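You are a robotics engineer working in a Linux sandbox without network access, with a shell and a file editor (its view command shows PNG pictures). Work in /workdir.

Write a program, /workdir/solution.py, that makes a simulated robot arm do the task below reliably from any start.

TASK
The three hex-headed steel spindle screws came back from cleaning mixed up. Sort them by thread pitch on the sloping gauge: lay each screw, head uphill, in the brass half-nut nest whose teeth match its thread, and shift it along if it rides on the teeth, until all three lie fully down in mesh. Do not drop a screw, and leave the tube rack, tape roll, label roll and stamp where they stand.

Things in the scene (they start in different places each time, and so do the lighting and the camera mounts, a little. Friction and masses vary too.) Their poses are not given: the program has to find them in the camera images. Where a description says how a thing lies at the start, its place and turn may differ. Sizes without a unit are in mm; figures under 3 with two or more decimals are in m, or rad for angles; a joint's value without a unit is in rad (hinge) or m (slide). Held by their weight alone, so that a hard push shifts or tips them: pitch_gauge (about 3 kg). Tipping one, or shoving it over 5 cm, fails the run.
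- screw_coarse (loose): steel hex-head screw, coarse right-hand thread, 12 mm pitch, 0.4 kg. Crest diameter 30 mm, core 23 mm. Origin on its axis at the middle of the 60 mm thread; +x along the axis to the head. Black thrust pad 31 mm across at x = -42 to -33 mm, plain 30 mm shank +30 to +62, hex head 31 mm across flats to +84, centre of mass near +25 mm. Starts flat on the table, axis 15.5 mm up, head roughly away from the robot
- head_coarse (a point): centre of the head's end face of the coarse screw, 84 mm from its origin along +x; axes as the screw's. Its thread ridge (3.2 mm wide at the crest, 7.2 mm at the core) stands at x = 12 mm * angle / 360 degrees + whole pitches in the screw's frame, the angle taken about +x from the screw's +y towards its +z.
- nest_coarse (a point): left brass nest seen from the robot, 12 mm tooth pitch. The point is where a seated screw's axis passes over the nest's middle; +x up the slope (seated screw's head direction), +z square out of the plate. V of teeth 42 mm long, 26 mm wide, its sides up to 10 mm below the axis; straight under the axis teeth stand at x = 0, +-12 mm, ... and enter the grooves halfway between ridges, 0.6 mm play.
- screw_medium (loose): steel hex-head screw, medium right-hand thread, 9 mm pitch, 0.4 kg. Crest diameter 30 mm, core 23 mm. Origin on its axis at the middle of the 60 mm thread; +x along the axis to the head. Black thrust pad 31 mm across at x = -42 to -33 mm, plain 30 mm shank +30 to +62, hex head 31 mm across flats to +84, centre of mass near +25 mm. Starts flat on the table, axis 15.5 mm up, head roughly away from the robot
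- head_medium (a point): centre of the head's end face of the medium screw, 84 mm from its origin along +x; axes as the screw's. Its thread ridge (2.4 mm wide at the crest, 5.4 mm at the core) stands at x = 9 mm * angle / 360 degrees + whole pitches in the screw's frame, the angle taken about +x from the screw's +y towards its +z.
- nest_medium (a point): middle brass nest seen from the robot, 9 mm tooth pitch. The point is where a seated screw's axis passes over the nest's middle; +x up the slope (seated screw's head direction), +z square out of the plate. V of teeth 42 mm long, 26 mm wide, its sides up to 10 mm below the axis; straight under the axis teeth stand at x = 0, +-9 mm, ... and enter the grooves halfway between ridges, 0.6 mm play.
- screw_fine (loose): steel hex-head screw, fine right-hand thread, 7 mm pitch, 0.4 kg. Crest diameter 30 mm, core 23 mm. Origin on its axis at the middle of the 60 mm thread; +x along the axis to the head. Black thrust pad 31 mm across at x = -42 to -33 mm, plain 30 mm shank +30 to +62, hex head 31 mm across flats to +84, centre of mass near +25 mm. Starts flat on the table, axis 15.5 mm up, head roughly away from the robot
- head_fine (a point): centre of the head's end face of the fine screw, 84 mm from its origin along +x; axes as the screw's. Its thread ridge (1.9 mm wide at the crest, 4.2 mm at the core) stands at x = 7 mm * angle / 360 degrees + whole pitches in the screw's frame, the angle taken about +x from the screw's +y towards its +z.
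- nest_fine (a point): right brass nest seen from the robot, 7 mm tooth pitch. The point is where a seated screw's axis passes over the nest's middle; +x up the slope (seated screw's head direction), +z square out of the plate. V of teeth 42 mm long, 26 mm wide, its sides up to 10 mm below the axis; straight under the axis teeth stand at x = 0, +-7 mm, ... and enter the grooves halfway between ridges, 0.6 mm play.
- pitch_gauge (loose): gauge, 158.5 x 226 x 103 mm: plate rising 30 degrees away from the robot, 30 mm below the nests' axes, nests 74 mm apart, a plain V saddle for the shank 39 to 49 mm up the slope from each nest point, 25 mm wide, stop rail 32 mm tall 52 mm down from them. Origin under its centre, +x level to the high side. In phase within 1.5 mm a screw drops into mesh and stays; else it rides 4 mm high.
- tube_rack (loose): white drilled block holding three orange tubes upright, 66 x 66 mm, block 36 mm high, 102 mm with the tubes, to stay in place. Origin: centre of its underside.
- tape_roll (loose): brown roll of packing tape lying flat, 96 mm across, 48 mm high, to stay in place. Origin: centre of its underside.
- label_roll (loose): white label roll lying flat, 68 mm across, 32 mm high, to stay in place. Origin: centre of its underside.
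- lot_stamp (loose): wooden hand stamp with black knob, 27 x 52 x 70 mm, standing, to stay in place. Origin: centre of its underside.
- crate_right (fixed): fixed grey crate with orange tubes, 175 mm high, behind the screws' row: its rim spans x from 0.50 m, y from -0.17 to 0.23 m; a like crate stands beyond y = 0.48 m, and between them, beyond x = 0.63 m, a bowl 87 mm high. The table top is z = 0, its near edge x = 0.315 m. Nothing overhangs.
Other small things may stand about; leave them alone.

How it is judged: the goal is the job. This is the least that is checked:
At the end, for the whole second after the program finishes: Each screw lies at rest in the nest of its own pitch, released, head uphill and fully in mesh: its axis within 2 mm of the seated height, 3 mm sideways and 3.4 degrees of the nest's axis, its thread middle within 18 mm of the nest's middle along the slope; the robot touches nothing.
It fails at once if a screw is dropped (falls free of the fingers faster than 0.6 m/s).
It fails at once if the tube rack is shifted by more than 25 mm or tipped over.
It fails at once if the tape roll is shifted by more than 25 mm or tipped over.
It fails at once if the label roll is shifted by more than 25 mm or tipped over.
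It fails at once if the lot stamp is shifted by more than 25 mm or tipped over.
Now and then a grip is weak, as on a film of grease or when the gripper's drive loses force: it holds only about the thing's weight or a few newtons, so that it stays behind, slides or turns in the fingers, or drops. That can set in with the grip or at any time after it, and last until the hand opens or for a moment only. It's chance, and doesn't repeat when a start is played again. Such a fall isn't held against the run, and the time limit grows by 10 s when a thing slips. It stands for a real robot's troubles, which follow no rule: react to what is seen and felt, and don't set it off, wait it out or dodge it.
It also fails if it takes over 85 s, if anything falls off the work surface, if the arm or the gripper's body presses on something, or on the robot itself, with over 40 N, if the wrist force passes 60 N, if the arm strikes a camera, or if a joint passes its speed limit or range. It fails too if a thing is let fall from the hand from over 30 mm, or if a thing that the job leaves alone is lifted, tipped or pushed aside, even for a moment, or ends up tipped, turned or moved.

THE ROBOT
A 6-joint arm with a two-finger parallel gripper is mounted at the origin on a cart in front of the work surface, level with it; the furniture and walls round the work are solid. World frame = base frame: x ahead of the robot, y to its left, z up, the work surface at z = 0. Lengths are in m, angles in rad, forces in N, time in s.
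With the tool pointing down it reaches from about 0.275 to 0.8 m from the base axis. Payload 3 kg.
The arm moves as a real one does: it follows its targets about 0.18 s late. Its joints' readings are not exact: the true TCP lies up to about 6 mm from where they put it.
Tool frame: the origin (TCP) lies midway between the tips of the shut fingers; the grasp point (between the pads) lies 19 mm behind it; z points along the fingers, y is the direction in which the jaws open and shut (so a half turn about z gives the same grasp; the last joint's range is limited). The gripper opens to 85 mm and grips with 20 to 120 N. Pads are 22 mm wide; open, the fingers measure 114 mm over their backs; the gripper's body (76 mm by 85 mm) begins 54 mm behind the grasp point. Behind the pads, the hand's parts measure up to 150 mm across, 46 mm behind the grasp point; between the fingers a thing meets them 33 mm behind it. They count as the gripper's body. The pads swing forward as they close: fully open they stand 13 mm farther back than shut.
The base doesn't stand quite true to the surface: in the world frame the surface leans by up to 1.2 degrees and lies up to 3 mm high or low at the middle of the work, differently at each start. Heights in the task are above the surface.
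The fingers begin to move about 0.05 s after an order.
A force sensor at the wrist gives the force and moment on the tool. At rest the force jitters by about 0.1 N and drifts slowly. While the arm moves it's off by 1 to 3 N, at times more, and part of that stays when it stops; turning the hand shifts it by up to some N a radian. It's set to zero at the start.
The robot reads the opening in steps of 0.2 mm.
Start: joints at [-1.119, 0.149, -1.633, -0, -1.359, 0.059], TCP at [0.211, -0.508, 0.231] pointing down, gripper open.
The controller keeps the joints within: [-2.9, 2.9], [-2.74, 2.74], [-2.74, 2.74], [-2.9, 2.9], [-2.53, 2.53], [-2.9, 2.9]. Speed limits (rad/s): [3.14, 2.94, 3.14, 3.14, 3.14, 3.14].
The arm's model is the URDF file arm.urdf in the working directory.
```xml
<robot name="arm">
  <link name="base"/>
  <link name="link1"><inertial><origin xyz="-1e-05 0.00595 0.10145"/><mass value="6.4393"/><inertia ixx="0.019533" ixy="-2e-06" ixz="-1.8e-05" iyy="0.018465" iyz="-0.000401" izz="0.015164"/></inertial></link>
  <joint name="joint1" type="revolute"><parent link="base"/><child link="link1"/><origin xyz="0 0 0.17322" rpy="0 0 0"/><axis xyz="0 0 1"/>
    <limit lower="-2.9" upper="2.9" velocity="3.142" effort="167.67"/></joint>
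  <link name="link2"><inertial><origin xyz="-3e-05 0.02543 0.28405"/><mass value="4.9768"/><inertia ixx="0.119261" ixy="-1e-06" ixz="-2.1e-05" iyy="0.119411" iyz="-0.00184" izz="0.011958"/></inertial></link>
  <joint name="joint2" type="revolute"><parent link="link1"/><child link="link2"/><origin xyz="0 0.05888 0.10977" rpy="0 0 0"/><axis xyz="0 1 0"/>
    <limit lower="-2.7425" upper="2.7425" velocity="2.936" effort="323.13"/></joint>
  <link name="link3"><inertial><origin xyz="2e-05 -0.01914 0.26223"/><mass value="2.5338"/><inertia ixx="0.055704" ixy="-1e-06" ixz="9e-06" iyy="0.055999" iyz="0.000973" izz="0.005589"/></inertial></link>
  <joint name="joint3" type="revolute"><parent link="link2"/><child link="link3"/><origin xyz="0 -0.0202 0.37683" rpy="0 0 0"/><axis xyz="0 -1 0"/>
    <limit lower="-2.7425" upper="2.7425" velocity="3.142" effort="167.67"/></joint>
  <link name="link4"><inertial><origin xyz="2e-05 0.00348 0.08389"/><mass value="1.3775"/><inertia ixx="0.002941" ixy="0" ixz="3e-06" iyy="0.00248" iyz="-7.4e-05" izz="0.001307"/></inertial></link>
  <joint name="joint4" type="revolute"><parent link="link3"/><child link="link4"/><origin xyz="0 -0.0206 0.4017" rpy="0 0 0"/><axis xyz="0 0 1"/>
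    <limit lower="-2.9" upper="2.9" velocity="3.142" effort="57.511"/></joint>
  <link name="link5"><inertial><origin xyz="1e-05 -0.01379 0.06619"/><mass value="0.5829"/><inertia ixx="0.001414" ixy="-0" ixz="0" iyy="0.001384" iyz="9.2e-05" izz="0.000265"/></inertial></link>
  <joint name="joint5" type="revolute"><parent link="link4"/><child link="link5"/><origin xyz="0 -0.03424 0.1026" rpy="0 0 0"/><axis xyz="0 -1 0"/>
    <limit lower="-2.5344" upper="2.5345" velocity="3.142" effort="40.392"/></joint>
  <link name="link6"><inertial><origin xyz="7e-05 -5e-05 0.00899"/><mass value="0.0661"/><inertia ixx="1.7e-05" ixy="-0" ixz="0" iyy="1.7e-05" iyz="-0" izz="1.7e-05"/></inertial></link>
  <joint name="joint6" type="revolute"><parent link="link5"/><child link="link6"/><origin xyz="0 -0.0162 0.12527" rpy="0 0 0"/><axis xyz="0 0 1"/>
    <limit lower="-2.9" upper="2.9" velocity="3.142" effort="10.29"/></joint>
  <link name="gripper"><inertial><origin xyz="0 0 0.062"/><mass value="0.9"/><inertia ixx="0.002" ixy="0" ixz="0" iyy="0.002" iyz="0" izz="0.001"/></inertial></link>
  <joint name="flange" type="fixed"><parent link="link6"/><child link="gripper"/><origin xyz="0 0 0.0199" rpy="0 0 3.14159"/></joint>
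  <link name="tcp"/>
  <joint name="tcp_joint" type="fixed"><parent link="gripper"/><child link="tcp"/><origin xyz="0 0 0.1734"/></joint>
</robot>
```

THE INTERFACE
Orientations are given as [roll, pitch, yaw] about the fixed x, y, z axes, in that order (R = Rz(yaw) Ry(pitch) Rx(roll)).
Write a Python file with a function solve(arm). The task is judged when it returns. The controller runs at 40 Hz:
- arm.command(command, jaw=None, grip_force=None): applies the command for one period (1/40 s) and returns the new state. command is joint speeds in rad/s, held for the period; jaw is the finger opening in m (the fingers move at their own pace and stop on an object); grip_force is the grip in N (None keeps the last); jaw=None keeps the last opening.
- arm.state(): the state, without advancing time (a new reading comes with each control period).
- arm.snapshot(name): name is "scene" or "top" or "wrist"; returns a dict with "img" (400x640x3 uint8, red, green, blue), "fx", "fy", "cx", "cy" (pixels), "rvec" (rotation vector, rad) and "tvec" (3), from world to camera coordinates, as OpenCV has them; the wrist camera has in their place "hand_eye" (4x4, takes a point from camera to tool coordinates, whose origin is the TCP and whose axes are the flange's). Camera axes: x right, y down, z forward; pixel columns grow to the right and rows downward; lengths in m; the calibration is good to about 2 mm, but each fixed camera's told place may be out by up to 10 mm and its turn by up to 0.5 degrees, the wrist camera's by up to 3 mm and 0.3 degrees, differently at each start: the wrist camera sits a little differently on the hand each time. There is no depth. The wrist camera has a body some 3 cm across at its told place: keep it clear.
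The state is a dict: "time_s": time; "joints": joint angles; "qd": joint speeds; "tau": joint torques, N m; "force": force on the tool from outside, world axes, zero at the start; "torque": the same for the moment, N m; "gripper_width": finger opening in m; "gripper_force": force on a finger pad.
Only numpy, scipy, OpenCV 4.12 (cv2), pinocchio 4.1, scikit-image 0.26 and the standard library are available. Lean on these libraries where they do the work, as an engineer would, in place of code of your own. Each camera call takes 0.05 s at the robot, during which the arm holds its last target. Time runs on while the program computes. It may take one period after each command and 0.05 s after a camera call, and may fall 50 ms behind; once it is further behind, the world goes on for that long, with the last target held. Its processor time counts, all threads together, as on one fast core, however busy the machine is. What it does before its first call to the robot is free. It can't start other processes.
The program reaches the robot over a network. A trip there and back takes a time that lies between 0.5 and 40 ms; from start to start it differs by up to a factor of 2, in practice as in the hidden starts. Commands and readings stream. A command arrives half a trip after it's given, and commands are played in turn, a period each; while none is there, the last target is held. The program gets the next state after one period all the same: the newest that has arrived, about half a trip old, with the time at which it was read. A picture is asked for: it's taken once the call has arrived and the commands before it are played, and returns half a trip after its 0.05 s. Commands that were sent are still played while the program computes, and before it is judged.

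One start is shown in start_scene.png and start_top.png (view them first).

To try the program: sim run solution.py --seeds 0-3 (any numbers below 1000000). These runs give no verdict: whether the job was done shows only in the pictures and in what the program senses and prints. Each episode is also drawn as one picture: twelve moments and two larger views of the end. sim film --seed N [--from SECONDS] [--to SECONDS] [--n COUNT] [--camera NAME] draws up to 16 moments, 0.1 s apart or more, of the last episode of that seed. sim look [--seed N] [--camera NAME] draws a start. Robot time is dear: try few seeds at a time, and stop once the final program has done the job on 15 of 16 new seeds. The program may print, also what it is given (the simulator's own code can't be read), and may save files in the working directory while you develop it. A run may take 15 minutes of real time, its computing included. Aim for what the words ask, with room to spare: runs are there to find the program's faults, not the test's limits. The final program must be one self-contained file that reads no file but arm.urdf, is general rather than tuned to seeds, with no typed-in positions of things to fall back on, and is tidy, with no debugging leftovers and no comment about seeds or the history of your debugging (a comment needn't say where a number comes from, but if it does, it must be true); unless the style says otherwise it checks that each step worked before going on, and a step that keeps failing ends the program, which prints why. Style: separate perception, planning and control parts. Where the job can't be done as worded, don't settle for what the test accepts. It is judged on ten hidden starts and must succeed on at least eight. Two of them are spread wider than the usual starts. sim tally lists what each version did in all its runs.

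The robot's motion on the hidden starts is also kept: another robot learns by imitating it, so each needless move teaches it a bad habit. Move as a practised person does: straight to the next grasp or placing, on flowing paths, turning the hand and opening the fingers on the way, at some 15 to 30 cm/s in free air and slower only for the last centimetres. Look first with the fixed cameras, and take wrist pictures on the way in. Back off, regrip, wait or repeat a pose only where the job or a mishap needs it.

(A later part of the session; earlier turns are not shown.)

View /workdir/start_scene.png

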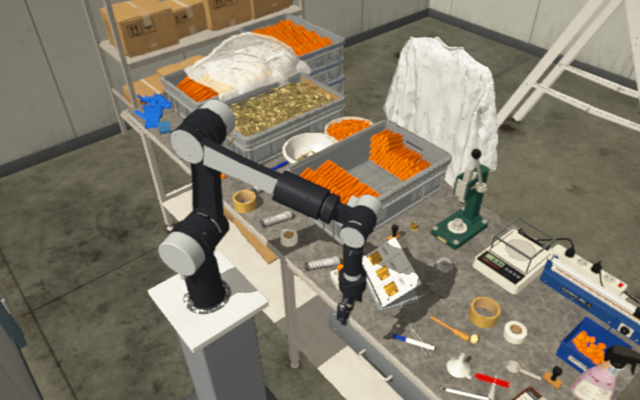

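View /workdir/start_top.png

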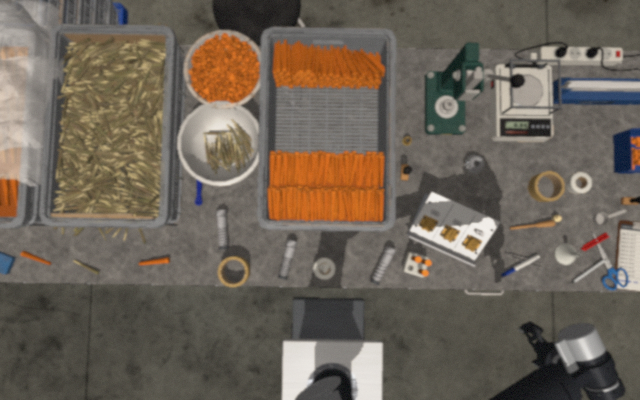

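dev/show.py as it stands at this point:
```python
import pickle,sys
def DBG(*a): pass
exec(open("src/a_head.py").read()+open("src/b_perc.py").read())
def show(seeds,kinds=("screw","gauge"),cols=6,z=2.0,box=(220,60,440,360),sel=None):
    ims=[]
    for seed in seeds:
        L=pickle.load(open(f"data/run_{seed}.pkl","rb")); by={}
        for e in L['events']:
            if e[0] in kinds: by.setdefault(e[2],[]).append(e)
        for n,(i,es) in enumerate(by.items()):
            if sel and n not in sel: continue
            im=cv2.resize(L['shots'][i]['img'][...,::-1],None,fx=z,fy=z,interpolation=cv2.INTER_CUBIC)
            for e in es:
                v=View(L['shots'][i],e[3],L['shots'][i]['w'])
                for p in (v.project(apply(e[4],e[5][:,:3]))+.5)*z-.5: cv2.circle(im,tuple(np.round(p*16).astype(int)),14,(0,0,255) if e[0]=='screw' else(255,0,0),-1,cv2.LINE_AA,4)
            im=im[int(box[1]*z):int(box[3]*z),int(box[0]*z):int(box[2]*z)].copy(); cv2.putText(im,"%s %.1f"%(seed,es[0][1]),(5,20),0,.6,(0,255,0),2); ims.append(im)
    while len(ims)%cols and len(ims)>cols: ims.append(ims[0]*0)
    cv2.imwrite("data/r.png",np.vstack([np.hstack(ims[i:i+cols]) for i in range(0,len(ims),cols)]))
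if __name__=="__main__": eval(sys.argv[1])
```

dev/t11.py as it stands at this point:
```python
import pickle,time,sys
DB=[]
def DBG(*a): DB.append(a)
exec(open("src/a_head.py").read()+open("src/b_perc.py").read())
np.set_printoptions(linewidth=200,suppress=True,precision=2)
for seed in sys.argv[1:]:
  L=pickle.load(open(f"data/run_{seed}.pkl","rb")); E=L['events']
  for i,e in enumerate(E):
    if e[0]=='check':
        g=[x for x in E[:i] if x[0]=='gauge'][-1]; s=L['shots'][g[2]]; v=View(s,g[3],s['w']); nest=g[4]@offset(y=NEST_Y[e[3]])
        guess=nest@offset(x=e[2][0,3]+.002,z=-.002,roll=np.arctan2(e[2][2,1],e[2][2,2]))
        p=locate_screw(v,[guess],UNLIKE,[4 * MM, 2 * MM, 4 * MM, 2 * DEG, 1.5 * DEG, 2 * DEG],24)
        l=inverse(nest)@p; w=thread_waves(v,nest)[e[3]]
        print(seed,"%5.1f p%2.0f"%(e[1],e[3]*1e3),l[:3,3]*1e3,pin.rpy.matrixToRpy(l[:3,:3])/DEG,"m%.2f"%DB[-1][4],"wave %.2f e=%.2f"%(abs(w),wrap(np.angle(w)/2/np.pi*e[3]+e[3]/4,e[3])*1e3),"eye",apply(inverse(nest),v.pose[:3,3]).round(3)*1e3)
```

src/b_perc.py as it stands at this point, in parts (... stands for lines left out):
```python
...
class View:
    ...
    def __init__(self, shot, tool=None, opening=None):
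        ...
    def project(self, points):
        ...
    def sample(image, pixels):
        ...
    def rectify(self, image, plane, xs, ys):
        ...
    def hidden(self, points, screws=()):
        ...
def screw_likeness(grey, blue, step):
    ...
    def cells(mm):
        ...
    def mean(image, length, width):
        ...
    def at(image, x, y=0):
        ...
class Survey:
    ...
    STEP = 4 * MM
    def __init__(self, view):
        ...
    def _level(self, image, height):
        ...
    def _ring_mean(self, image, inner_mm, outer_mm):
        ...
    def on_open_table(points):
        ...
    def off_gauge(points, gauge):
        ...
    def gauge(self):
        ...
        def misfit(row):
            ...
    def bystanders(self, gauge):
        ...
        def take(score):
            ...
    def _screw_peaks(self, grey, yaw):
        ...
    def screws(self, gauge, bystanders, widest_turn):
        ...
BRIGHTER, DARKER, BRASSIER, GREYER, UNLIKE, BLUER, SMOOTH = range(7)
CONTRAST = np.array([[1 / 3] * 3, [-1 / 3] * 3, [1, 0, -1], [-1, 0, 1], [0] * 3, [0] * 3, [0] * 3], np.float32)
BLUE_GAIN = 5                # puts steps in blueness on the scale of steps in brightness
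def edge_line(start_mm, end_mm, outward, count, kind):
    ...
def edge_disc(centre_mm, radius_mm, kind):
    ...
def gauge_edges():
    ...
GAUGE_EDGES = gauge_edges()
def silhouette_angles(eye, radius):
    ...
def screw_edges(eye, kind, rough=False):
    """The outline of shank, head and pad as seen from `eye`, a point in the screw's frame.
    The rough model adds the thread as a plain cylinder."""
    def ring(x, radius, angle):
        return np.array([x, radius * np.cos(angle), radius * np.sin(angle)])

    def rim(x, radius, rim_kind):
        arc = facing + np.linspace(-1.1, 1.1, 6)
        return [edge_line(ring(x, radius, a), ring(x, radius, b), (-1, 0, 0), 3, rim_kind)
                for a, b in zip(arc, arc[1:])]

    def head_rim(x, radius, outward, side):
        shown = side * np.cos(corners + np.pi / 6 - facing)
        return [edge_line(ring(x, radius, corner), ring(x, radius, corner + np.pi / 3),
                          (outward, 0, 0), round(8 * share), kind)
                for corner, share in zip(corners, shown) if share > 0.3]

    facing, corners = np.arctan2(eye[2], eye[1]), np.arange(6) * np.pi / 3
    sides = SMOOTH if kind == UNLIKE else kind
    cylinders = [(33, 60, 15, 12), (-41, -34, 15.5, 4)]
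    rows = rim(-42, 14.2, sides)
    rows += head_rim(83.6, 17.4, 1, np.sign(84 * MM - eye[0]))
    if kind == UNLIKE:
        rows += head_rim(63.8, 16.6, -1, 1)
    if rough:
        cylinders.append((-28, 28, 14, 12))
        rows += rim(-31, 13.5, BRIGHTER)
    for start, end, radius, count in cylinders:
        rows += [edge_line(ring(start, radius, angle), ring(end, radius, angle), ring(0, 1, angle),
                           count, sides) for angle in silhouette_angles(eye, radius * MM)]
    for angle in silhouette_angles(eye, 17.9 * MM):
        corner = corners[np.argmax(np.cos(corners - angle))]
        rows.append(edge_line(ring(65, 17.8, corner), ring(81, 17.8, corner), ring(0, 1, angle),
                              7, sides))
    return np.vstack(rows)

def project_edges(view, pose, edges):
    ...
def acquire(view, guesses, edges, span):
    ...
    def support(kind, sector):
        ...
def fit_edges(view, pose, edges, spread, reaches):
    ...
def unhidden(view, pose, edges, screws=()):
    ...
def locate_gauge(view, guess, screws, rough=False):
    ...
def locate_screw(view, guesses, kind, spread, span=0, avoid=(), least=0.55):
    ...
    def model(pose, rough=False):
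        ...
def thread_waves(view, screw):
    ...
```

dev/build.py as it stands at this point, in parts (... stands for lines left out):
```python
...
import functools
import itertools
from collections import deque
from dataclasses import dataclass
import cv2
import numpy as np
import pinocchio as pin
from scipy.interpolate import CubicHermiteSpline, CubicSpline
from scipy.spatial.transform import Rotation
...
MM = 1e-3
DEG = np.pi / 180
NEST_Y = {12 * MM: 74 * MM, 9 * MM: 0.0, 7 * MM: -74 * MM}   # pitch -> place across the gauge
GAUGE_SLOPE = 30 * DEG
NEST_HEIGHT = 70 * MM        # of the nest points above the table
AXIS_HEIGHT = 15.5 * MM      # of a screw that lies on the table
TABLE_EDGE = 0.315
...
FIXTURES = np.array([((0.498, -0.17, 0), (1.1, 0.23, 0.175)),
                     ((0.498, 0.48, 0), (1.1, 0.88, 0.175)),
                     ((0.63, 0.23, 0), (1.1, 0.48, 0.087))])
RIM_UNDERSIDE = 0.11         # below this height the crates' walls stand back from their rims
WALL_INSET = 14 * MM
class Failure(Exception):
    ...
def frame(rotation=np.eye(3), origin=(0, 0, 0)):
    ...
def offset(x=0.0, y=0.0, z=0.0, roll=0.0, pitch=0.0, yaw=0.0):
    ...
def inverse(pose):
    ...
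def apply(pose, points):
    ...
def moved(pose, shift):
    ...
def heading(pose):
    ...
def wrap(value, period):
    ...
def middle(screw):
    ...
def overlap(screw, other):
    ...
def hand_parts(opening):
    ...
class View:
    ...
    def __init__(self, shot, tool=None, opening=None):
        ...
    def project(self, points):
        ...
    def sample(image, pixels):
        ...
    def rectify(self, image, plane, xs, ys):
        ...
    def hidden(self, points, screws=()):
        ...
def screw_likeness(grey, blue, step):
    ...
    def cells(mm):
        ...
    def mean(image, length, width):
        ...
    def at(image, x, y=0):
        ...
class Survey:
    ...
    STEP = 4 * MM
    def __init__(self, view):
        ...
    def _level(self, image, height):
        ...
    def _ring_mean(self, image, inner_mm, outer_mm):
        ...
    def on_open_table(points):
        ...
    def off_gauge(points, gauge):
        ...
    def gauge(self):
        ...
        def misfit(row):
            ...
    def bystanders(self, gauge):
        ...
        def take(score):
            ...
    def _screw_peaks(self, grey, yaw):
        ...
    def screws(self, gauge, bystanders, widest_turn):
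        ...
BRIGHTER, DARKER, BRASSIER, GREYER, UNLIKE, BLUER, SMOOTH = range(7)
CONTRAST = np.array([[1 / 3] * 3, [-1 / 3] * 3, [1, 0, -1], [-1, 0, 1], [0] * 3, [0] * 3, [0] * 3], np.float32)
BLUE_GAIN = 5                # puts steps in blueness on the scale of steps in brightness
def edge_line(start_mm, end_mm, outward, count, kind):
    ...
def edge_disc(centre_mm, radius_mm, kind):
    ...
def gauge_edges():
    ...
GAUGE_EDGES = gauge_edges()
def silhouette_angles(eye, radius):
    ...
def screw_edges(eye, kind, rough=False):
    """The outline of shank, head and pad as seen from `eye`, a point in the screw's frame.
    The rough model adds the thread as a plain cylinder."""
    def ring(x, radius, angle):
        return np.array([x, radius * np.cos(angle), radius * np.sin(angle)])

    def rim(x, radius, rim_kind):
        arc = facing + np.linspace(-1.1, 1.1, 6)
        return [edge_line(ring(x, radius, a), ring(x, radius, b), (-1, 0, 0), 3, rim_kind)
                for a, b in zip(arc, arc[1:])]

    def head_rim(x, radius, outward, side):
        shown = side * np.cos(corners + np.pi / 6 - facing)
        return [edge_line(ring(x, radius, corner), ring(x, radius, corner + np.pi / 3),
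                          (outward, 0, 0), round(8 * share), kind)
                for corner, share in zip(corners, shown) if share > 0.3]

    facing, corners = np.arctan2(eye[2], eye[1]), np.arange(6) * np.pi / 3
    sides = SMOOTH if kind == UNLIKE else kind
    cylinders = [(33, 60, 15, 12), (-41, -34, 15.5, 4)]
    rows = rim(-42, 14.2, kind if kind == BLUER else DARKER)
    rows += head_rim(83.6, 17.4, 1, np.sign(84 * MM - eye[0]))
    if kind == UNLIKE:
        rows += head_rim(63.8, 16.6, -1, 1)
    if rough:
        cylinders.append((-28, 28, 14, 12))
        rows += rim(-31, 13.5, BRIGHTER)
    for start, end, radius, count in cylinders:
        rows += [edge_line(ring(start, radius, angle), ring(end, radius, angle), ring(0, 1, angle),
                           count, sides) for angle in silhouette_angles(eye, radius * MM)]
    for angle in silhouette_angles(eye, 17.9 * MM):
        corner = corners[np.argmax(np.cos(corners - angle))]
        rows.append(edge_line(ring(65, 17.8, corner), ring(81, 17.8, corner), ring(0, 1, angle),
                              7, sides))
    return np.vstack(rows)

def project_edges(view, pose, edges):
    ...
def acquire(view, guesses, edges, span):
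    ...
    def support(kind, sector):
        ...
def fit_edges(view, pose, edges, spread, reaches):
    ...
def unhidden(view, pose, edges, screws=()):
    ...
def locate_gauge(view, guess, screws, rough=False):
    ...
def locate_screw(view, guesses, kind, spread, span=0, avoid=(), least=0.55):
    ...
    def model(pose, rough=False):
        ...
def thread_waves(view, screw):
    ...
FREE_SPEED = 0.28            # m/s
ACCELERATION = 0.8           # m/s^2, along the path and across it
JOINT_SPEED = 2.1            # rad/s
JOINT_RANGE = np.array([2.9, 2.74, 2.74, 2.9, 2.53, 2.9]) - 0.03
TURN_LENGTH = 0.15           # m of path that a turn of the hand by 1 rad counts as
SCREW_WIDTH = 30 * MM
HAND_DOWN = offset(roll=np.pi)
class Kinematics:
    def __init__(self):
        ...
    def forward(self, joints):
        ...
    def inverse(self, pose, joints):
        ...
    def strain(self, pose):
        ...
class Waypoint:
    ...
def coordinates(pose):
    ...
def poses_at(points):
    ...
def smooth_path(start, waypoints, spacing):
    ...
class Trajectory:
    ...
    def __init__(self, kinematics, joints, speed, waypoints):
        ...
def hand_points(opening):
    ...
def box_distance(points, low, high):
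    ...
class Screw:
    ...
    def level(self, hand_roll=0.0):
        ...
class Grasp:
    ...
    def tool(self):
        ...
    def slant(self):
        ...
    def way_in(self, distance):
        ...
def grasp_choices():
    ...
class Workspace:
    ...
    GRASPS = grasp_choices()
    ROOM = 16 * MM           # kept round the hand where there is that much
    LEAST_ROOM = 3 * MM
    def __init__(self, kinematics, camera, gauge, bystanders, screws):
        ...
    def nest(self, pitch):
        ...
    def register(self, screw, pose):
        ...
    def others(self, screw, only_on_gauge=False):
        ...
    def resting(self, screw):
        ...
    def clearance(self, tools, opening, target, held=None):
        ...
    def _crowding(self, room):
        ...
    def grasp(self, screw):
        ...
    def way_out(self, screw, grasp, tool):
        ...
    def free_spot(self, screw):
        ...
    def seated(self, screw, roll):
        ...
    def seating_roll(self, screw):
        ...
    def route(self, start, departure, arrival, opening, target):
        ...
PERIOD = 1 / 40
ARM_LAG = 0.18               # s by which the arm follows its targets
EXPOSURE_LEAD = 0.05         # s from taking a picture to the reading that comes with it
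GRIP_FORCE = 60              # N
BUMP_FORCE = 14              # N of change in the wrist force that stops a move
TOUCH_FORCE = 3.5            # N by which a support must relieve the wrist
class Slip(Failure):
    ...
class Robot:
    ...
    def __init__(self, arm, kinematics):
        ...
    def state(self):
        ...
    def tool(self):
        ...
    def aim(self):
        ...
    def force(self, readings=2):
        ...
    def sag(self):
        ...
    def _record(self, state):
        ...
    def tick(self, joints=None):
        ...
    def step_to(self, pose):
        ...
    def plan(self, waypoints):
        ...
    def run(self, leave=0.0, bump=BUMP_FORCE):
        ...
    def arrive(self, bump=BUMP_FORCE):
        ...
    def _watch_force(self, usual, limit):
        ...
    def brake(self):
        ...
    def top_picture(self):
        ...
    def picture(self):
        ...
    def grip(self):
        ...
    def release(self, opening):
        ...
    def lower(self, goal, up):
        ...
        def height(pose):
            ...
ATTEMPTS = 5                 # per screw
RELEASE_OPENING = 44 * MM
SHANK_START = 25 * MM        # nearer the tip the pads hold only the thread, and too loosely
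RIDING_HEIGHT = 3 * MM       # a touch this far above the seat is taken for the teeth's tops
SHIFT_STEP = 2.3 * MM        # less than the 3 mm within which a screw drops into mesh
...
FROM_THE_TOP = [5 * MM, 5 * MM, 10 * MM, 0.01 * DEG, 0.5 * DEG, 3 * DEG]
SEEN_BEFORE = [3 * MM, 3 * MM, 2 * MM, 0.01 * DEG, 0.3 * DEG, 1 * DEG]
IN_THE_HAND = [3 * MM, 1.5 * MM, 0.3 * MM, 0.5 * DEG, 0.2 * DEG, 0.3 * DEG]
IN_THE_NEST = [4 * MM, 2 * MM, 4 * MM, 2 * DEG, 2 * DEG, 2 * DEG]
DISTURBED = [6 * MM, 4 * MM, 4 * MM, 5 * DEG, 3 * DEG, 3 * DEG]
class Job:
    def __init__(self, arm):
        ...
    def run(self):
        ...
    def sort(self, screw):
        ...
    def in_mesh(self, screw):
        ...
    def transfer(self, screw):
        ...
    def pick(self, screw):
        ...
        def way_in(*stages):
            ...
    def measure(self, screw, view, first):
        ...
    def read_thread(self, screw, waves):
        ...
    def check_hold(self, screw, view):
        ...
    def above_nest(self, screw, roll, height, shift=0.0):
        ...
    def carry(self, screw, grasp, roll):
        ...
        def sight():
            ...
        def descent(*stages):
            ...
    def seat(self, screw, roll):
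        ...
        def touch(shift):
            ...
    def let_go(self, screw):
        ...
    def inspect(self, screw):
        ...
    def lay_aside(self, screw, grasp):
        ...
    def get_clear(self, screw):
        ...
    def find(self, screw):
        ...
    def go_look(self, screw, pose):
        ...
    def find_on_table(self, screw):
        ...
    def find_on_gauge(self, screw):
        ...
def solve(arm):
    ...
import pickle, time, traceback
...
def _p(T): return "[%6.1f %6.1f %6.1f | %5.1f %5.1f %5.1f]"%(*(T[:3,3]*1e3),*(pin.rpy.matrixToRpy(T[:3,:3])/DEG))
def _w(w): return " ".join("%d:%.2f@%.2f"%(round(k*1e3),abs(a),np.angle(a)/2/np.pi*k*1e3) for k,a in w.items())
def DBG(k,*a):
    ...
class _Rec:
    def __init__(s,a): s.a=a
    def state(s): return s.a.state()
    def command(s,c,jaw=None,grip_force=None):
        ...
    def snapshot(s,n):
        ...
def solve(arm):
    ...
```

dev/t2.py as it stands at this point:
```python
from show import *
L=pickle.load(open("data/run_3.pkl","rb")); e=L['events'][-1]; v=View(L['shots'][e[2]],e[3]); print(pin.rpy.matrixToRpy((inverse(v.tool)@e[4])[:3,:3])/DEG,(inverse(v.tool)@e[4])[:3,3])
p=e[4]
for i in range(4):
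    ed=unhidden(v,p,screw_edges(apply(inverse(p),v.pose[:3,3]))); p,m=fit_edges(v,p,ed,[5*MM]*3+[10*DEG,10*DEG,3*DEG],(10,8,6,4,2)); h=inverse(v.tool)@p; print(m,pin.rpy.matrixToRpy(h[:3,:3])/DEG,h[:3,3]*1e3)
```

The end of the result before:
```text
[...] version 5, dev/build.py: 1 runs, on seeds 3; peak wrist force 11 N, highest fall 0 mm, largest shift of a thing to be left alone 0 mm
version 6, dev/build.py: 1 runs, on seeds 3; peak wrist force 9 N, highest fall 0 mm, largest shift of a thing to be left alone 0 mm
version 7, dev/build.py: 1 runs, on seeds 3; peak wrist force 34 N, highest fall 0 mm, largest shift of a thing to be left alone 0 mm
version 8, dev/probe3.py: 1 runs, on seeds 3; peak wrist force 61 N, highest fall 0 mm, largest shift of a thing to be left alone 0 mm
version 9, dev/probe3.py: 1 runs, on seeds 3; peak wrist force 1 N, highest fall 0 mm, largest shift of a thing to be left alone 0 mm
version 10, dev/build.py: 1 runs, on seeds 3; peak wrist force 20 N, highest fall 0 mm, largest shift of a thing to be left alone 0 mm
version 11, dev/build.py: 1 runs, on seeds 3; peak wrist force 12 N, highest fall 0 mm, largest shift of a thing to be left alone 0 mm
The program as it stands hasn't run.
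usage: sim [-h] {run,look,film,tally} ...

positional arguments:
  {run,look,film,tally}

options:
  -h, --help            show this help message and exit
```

View /workdir/start_scene.png

```bash
cd /workdir; python - <<'E'
import re
s=open('src/b_perc.py').read()
s=s.replace("rows = rim(-42, 14.2, sides)","rows = rim(-42, 14.2, kind if kind == BLUER else DARKER)")
open('src/b_perc.py','w').write(s)
E
python -c "
import pickle;print('\n'.join(pickle.load(open('data/run_3.pkl','rb'))['text']))"; python dev/t11.py 3; python dev/show.py "show([3],z=1.7,box=(230,70,450,350),cols=5)"; ls pics; sim run --help; nproc
```

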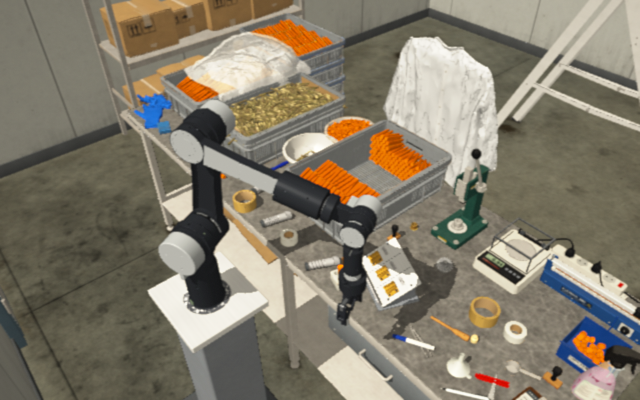

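```text
  0.00 survey [ 393.1  451.0   15.5 |   0.0  -0.0  42.0] [ 404.9 -156.7   15.5 |   0.0   0.0 -42.0] [ 407.0  193.7   15.5 |   0.0  -0.0  28.0] G[ 491.2 -369.4   70.0 |   0.0 -30.0 -23.3]
  0.00 grasp  x=30 lean=20 roll=-4 d=8.3 w=46 room=12.0
  0.00 route  1 0.028
  2.27 screw  [ 401.4 -148.1    3.5 |   0.0   0.0 -39.0] n=68 m=1.00
  2.27 waves  12:0.60@0.05 9:0.05@-0.09 7:0.05@1.10
  2.27 grasp  x=30 lean=20 roll=-8 d=6.7 w=46 room=14.4
  2.80 screw  [ 401.5 -149.1    3.5 |   0.0   0.0 -38.9] n=77 m=0.95
  2.80 waves  12:0.60@0.04 9:0.06@0.47 7:0.07@0.84
  4.04 grip   w=27.5 f=59 F=[-0.3  0.  -1.5] [ -27.9    0.0  -15.3 | -172.0 -20.0   0.0]
  4.04 roll   0 room=23.6
  4.04 roll   4 room=21.6
  4.04 route  9 0.006
  6.14 screw  [ 481.1 -275.1  113.1 |  11.1 -29.2 -23.1] n=58 m=0.95
  6.14 held   [ -27.7    0.5  -15.3 | -172.1 -20.0  -0.0]
  6.14 gauge  [ 487.7 -355.9   70.3 |   1.6 -30.4 -23.9] n=232 m=0.84
  6.97 screw  [ 502.4 -284.1   91.7 |  12.6 -30.5 -23.4] n=58 m=0.90
  6.97 held   [ -27.6    0.5  -15.4 | -172.3 -19.9  -0.1]
  6.97 gauge  [ 488.6 -356.3   70.7 |   1.7 -30.4 -23.9] n=157 m=0.85
  8.54 lower  -3.208 [ 0.53950635 -0.60905147  0.94103167] 17.808
  8.54 seat   h=-3.2 at [  -1.7   -0.3   -3.6 |  11.7  -0.2  -0.0] wanted [  -2.7    0.0    0.0 |  11.7   0.0   0.0]
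  9.34 gauge  [ 488.3 -355.9   70.6 |   1.7 -30.5 -24.0] n=325 m=0.88
  9.34 screw  [ 512.3 -285.2   72.2 |  15.3 -30.9 -24.2] n=87 m=0.82
  9.34 check  [  -5.0    0.4    2.6 |  13.6  -0.4  -0.2] p=12 ridge=0.04 12:0.38@2.70 9:0.19@2.66 7:0.03@1.04
  9.34 grasp  x=36 lean=8 roll=4 d=9.0 w=46 room=23.1
  9.34 route  1 0.049
 10.00 screw  [ 510.3 -285.3   73.4 |  16.9 -30.0 -24.2] n=87 m=0.90
 10.00 waves  12:0.38@3.00 9:0.21@2.93 7:0.04@0.68
 10.00 grasp  x=36 lean=8 roll=4 d=9.0 w=46 room=24.7
 10.37 screw  [ 513.8 -286.9   69.8 |  17.3 -29.5 -24.3] n=89 m=0.96
 10.37 waves  12:0.41@0.52 9:0.12@1.65 7:0.06@-1.07
 11.66 grip   w=27.9 f=59 F=[-6.6  0.4  2.1] [ -35.3   -0.2  -12.4 | -168.5  -8.0  -0.0]
 11.66 roll   0 room=23.4
 12.41 screw  [ 508.1 -283.4   83.6 |  13.3 -30.4 -24.0] n=51 m=0.84
 12.41 held   [ -35.5    0.1  -12.5 | -168.7  -7.8  -0.0]
 12.41 gauge  [ 486.7 -357.1   69.9 |   1.7 -30.5 -24.2] n=197 m=0.79
 13.80 lower  -1.535 [ 0.03330779 -0.58352747  0.6270054 ] 14.937
 13.80 seat   h=-1.5 at [  -2.8    0.2   -2.0 |  11.3  -0.1   0.0] wanted [  -3.9    0.0    0.0 |  11.3   0.0   0.0]
 14.60 gauge  [ 485.5 -356.1   70.6 |   1.5 -30.3 -24.3] n=329 m=0.88
 14.60 screw  [ 512.2 -286.6   71.1 |  12.8 -30.4 -24.5] n=89 m=0.84
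 14.60 check  [  -3.5    0.4    0.6 |  11.1  -0.1  -0.2] p=12 ridge=1.24 12:0.33@1.02 9:0.16@3.02 7:0.05@-3.44
 14.60 grasp  x=36 lean=8 roll=0 d=9.0 w=46 room=12.8
 14.60 route  1 0.032
 16.64 screw  [ 401.7  203.7    4.9 |  -0.0   0.1  26.2] n=70 m=0.99
 16.64 waves  12:0.02@-4.56 9:0.63@0.01 7:0.05@-3.32
 16.64 grasp  x=36 lean=8 roll=0 d=9.0 w=46 room=13.0
 17.03 screw  [ 403.0  202.0    5.1 |  -0.0   0.2  26.1] n=77 m=0.99
 17.03 waves  12:0.03@-5.36 9:0.60@-0.26 7:0.02@2.14
 18.27 grip   w=27.9 f=59 F=[-1.  -0.8 -0.5] [ -35.6    0.3  -12.2 | 180.0  -8.0  -0.0]
 18.27 roll   0 room=20.9
 18.27 route  14 0.005
 21.23 screw  [ 447.2 -335.8  127.6 |   1.0 -30.0 -22.9] n=54 m=0.76
 21.23 held   [ -36.1    0.7  -12.6 | 179.9  -7.8  -0.0]
 21.23 gauge  [ 488.5 -356.6   69.0 |   1.5 -30.3 -24.4] n=212 m=0.96
 21.72 screw  [ 473.3 -354.5   89.1 |   1.2 -30.5 -24.3] n=62 m=0.73
 21.72 held   [ -36.1    1.2  -12.7 | 180.0  -7.6  -0.3]
 21.72 gauge  [ 488.4 -356.2   69.6 |   1.4 -30.3 -24.3] n=142 m=0.94
 23.03 lower  -1.771 [0.72515065 0.25598615 0.69230708] 10.390
 23.03 seat   h=-1.8 at [  -1.5   -0.3   -2.2 |  -0.1  -0.1   0.1] wanted [  -2.1    0.0    0.0 |  -0.0  -0.0   0.0]
 23.83 gauge  [ 486.6 -355.4   71.0 |   1.5 -30.3 -24.3] n=281 m=0.96
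 23.83 screw  [ 484.2 -354.2   70.0 |   1.4 -28.9 -24.4] n=93 m=0.92
 23.83 check  [  -2.8    0.2    0.4 |  -0.2   1.4  -0.1] p=9 ridge=-0.17 12:0.10@-4.06 9:0.36@-0.13 7:0.10@1.91
 23.83 grasp  x=36 lean=8 roll=0 d=9.0 w=46 room=36.3
 23.83 route  1 0.036
 27.02 screw  [ 390.7  454.7    6.3 |  -0.0   0.1  38.8] n=72 m=1.00
 27.02 waves  12:0.03@-0.35 9:0.06@-4.08 7:0.62@-0.02
 27.02 grasp  x=36 lean=8 roll=0 d=9.0 w=46 room=30.6
 27.39 screw  [ 391.2  453.3    8.1 |  -0.0   0.2  38.9] n=77 m=0.97
 27.39 waves  12:0.03@0.42 9:0.03@-0.68 7:0.56@0.01
 28.62 grip   w=27.9 f=59 F=[-1.  -0.5 -0.7] [ -35.7    0.1  -12.4 | 180.0  -8.0  -0.0]
 28.62 roll   0 room=21.0
 28.62 route  12 0.003
 32.65 screw  [ 424.6 -403.4  130.6 |   0.9 -30.3 -22.9] n=56 m=0.93
 32.65 held   [ -35.3    0.4  -12.4 | 179.9  -7.8  -0.1]
 32.65 gauge  [ 489.0 -356.2   70.4 |   1.4 -30.3 -24.4] n=158 m=1.00
 33.12 screw  [ 443.9 -421.6   90.7 |   1.2 -30.6 -24.5] n=55 m=0.87
 33.12 held   [ -35.2    0.4  -12.6 | 179.9  -7.7  -0.1]
 33.12 gauge  [ 488.5 -355.6   71.8 |   1.4 -30.1 -24.3] n=130 m=0.97
 34.38 lower  -1.392 [ 0.28181065 -0.31642723  0.68732919] 9.090
 34.38 seat   h=-1.4 at [  -1.0   -0.2   -1.9 |  -0.2  -0.1   0.1] wanted [  -1.8    0.0    0.0 |  -0.1  -0.0   0.0]
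 35.17 gauge  [ 487.4 -354.8   72.3 |   1.4 -30.3 -24.3] n=230 m=0.99
 35.17 screw  [ 455.8 -421.6   69.4 |   1.1 -29.2 -24.5] n=93 m=0.91
 35.17 check  [  -2.5    0.1    0.0 |  -0.4   1.1  -0.1] p=7 ridge=0.00 12:0.16@4.34 9:0.07@-2.78 7:0.35@-0.08
3   9.3 p12 [-5.06  0.42  2.69] [15.27 -0.26 -0.22] m0.81 wave 0.50 e=-0.28 eye [ 11.   3. 207.]
3  14.6 p12 [-3.42  0.32  0.37] [10.66  0.62 -0.26] m0.91 wave 0.33 e=0.01 eye [ 63.  22. 206.]
3  23.8 p 9 [-2.78  0.18  0.52] [-0.17  1.25 -0.09] m0.92 wave 0.39 e=-0.71 eye [ 66.  19. 204.]
3  35.2 p 7 [-2.52  0.15  0.15] [-0.37  0.83 -0.11] m0.90 wave 0.37 e=-0.81 eye [ 67.  20. 205.]
film_10_3.png
film_11_3.png
film_12_3.png
film_13_3.png
film_14_3.png
film_6_3.png
film_7_3.png
film_8_3.png
film_9_3.png
look_1.png
look_2.png
look_3.png
look_4.png
part_0_3.png
usage: sim run [-h] [--seeds SEEDS] [--film] program

positional arguments:
  program

options:
  -h, --help     show this help message and exit
  --seeds SEEDS
  --film
4
```

View /workdir/data/r.png

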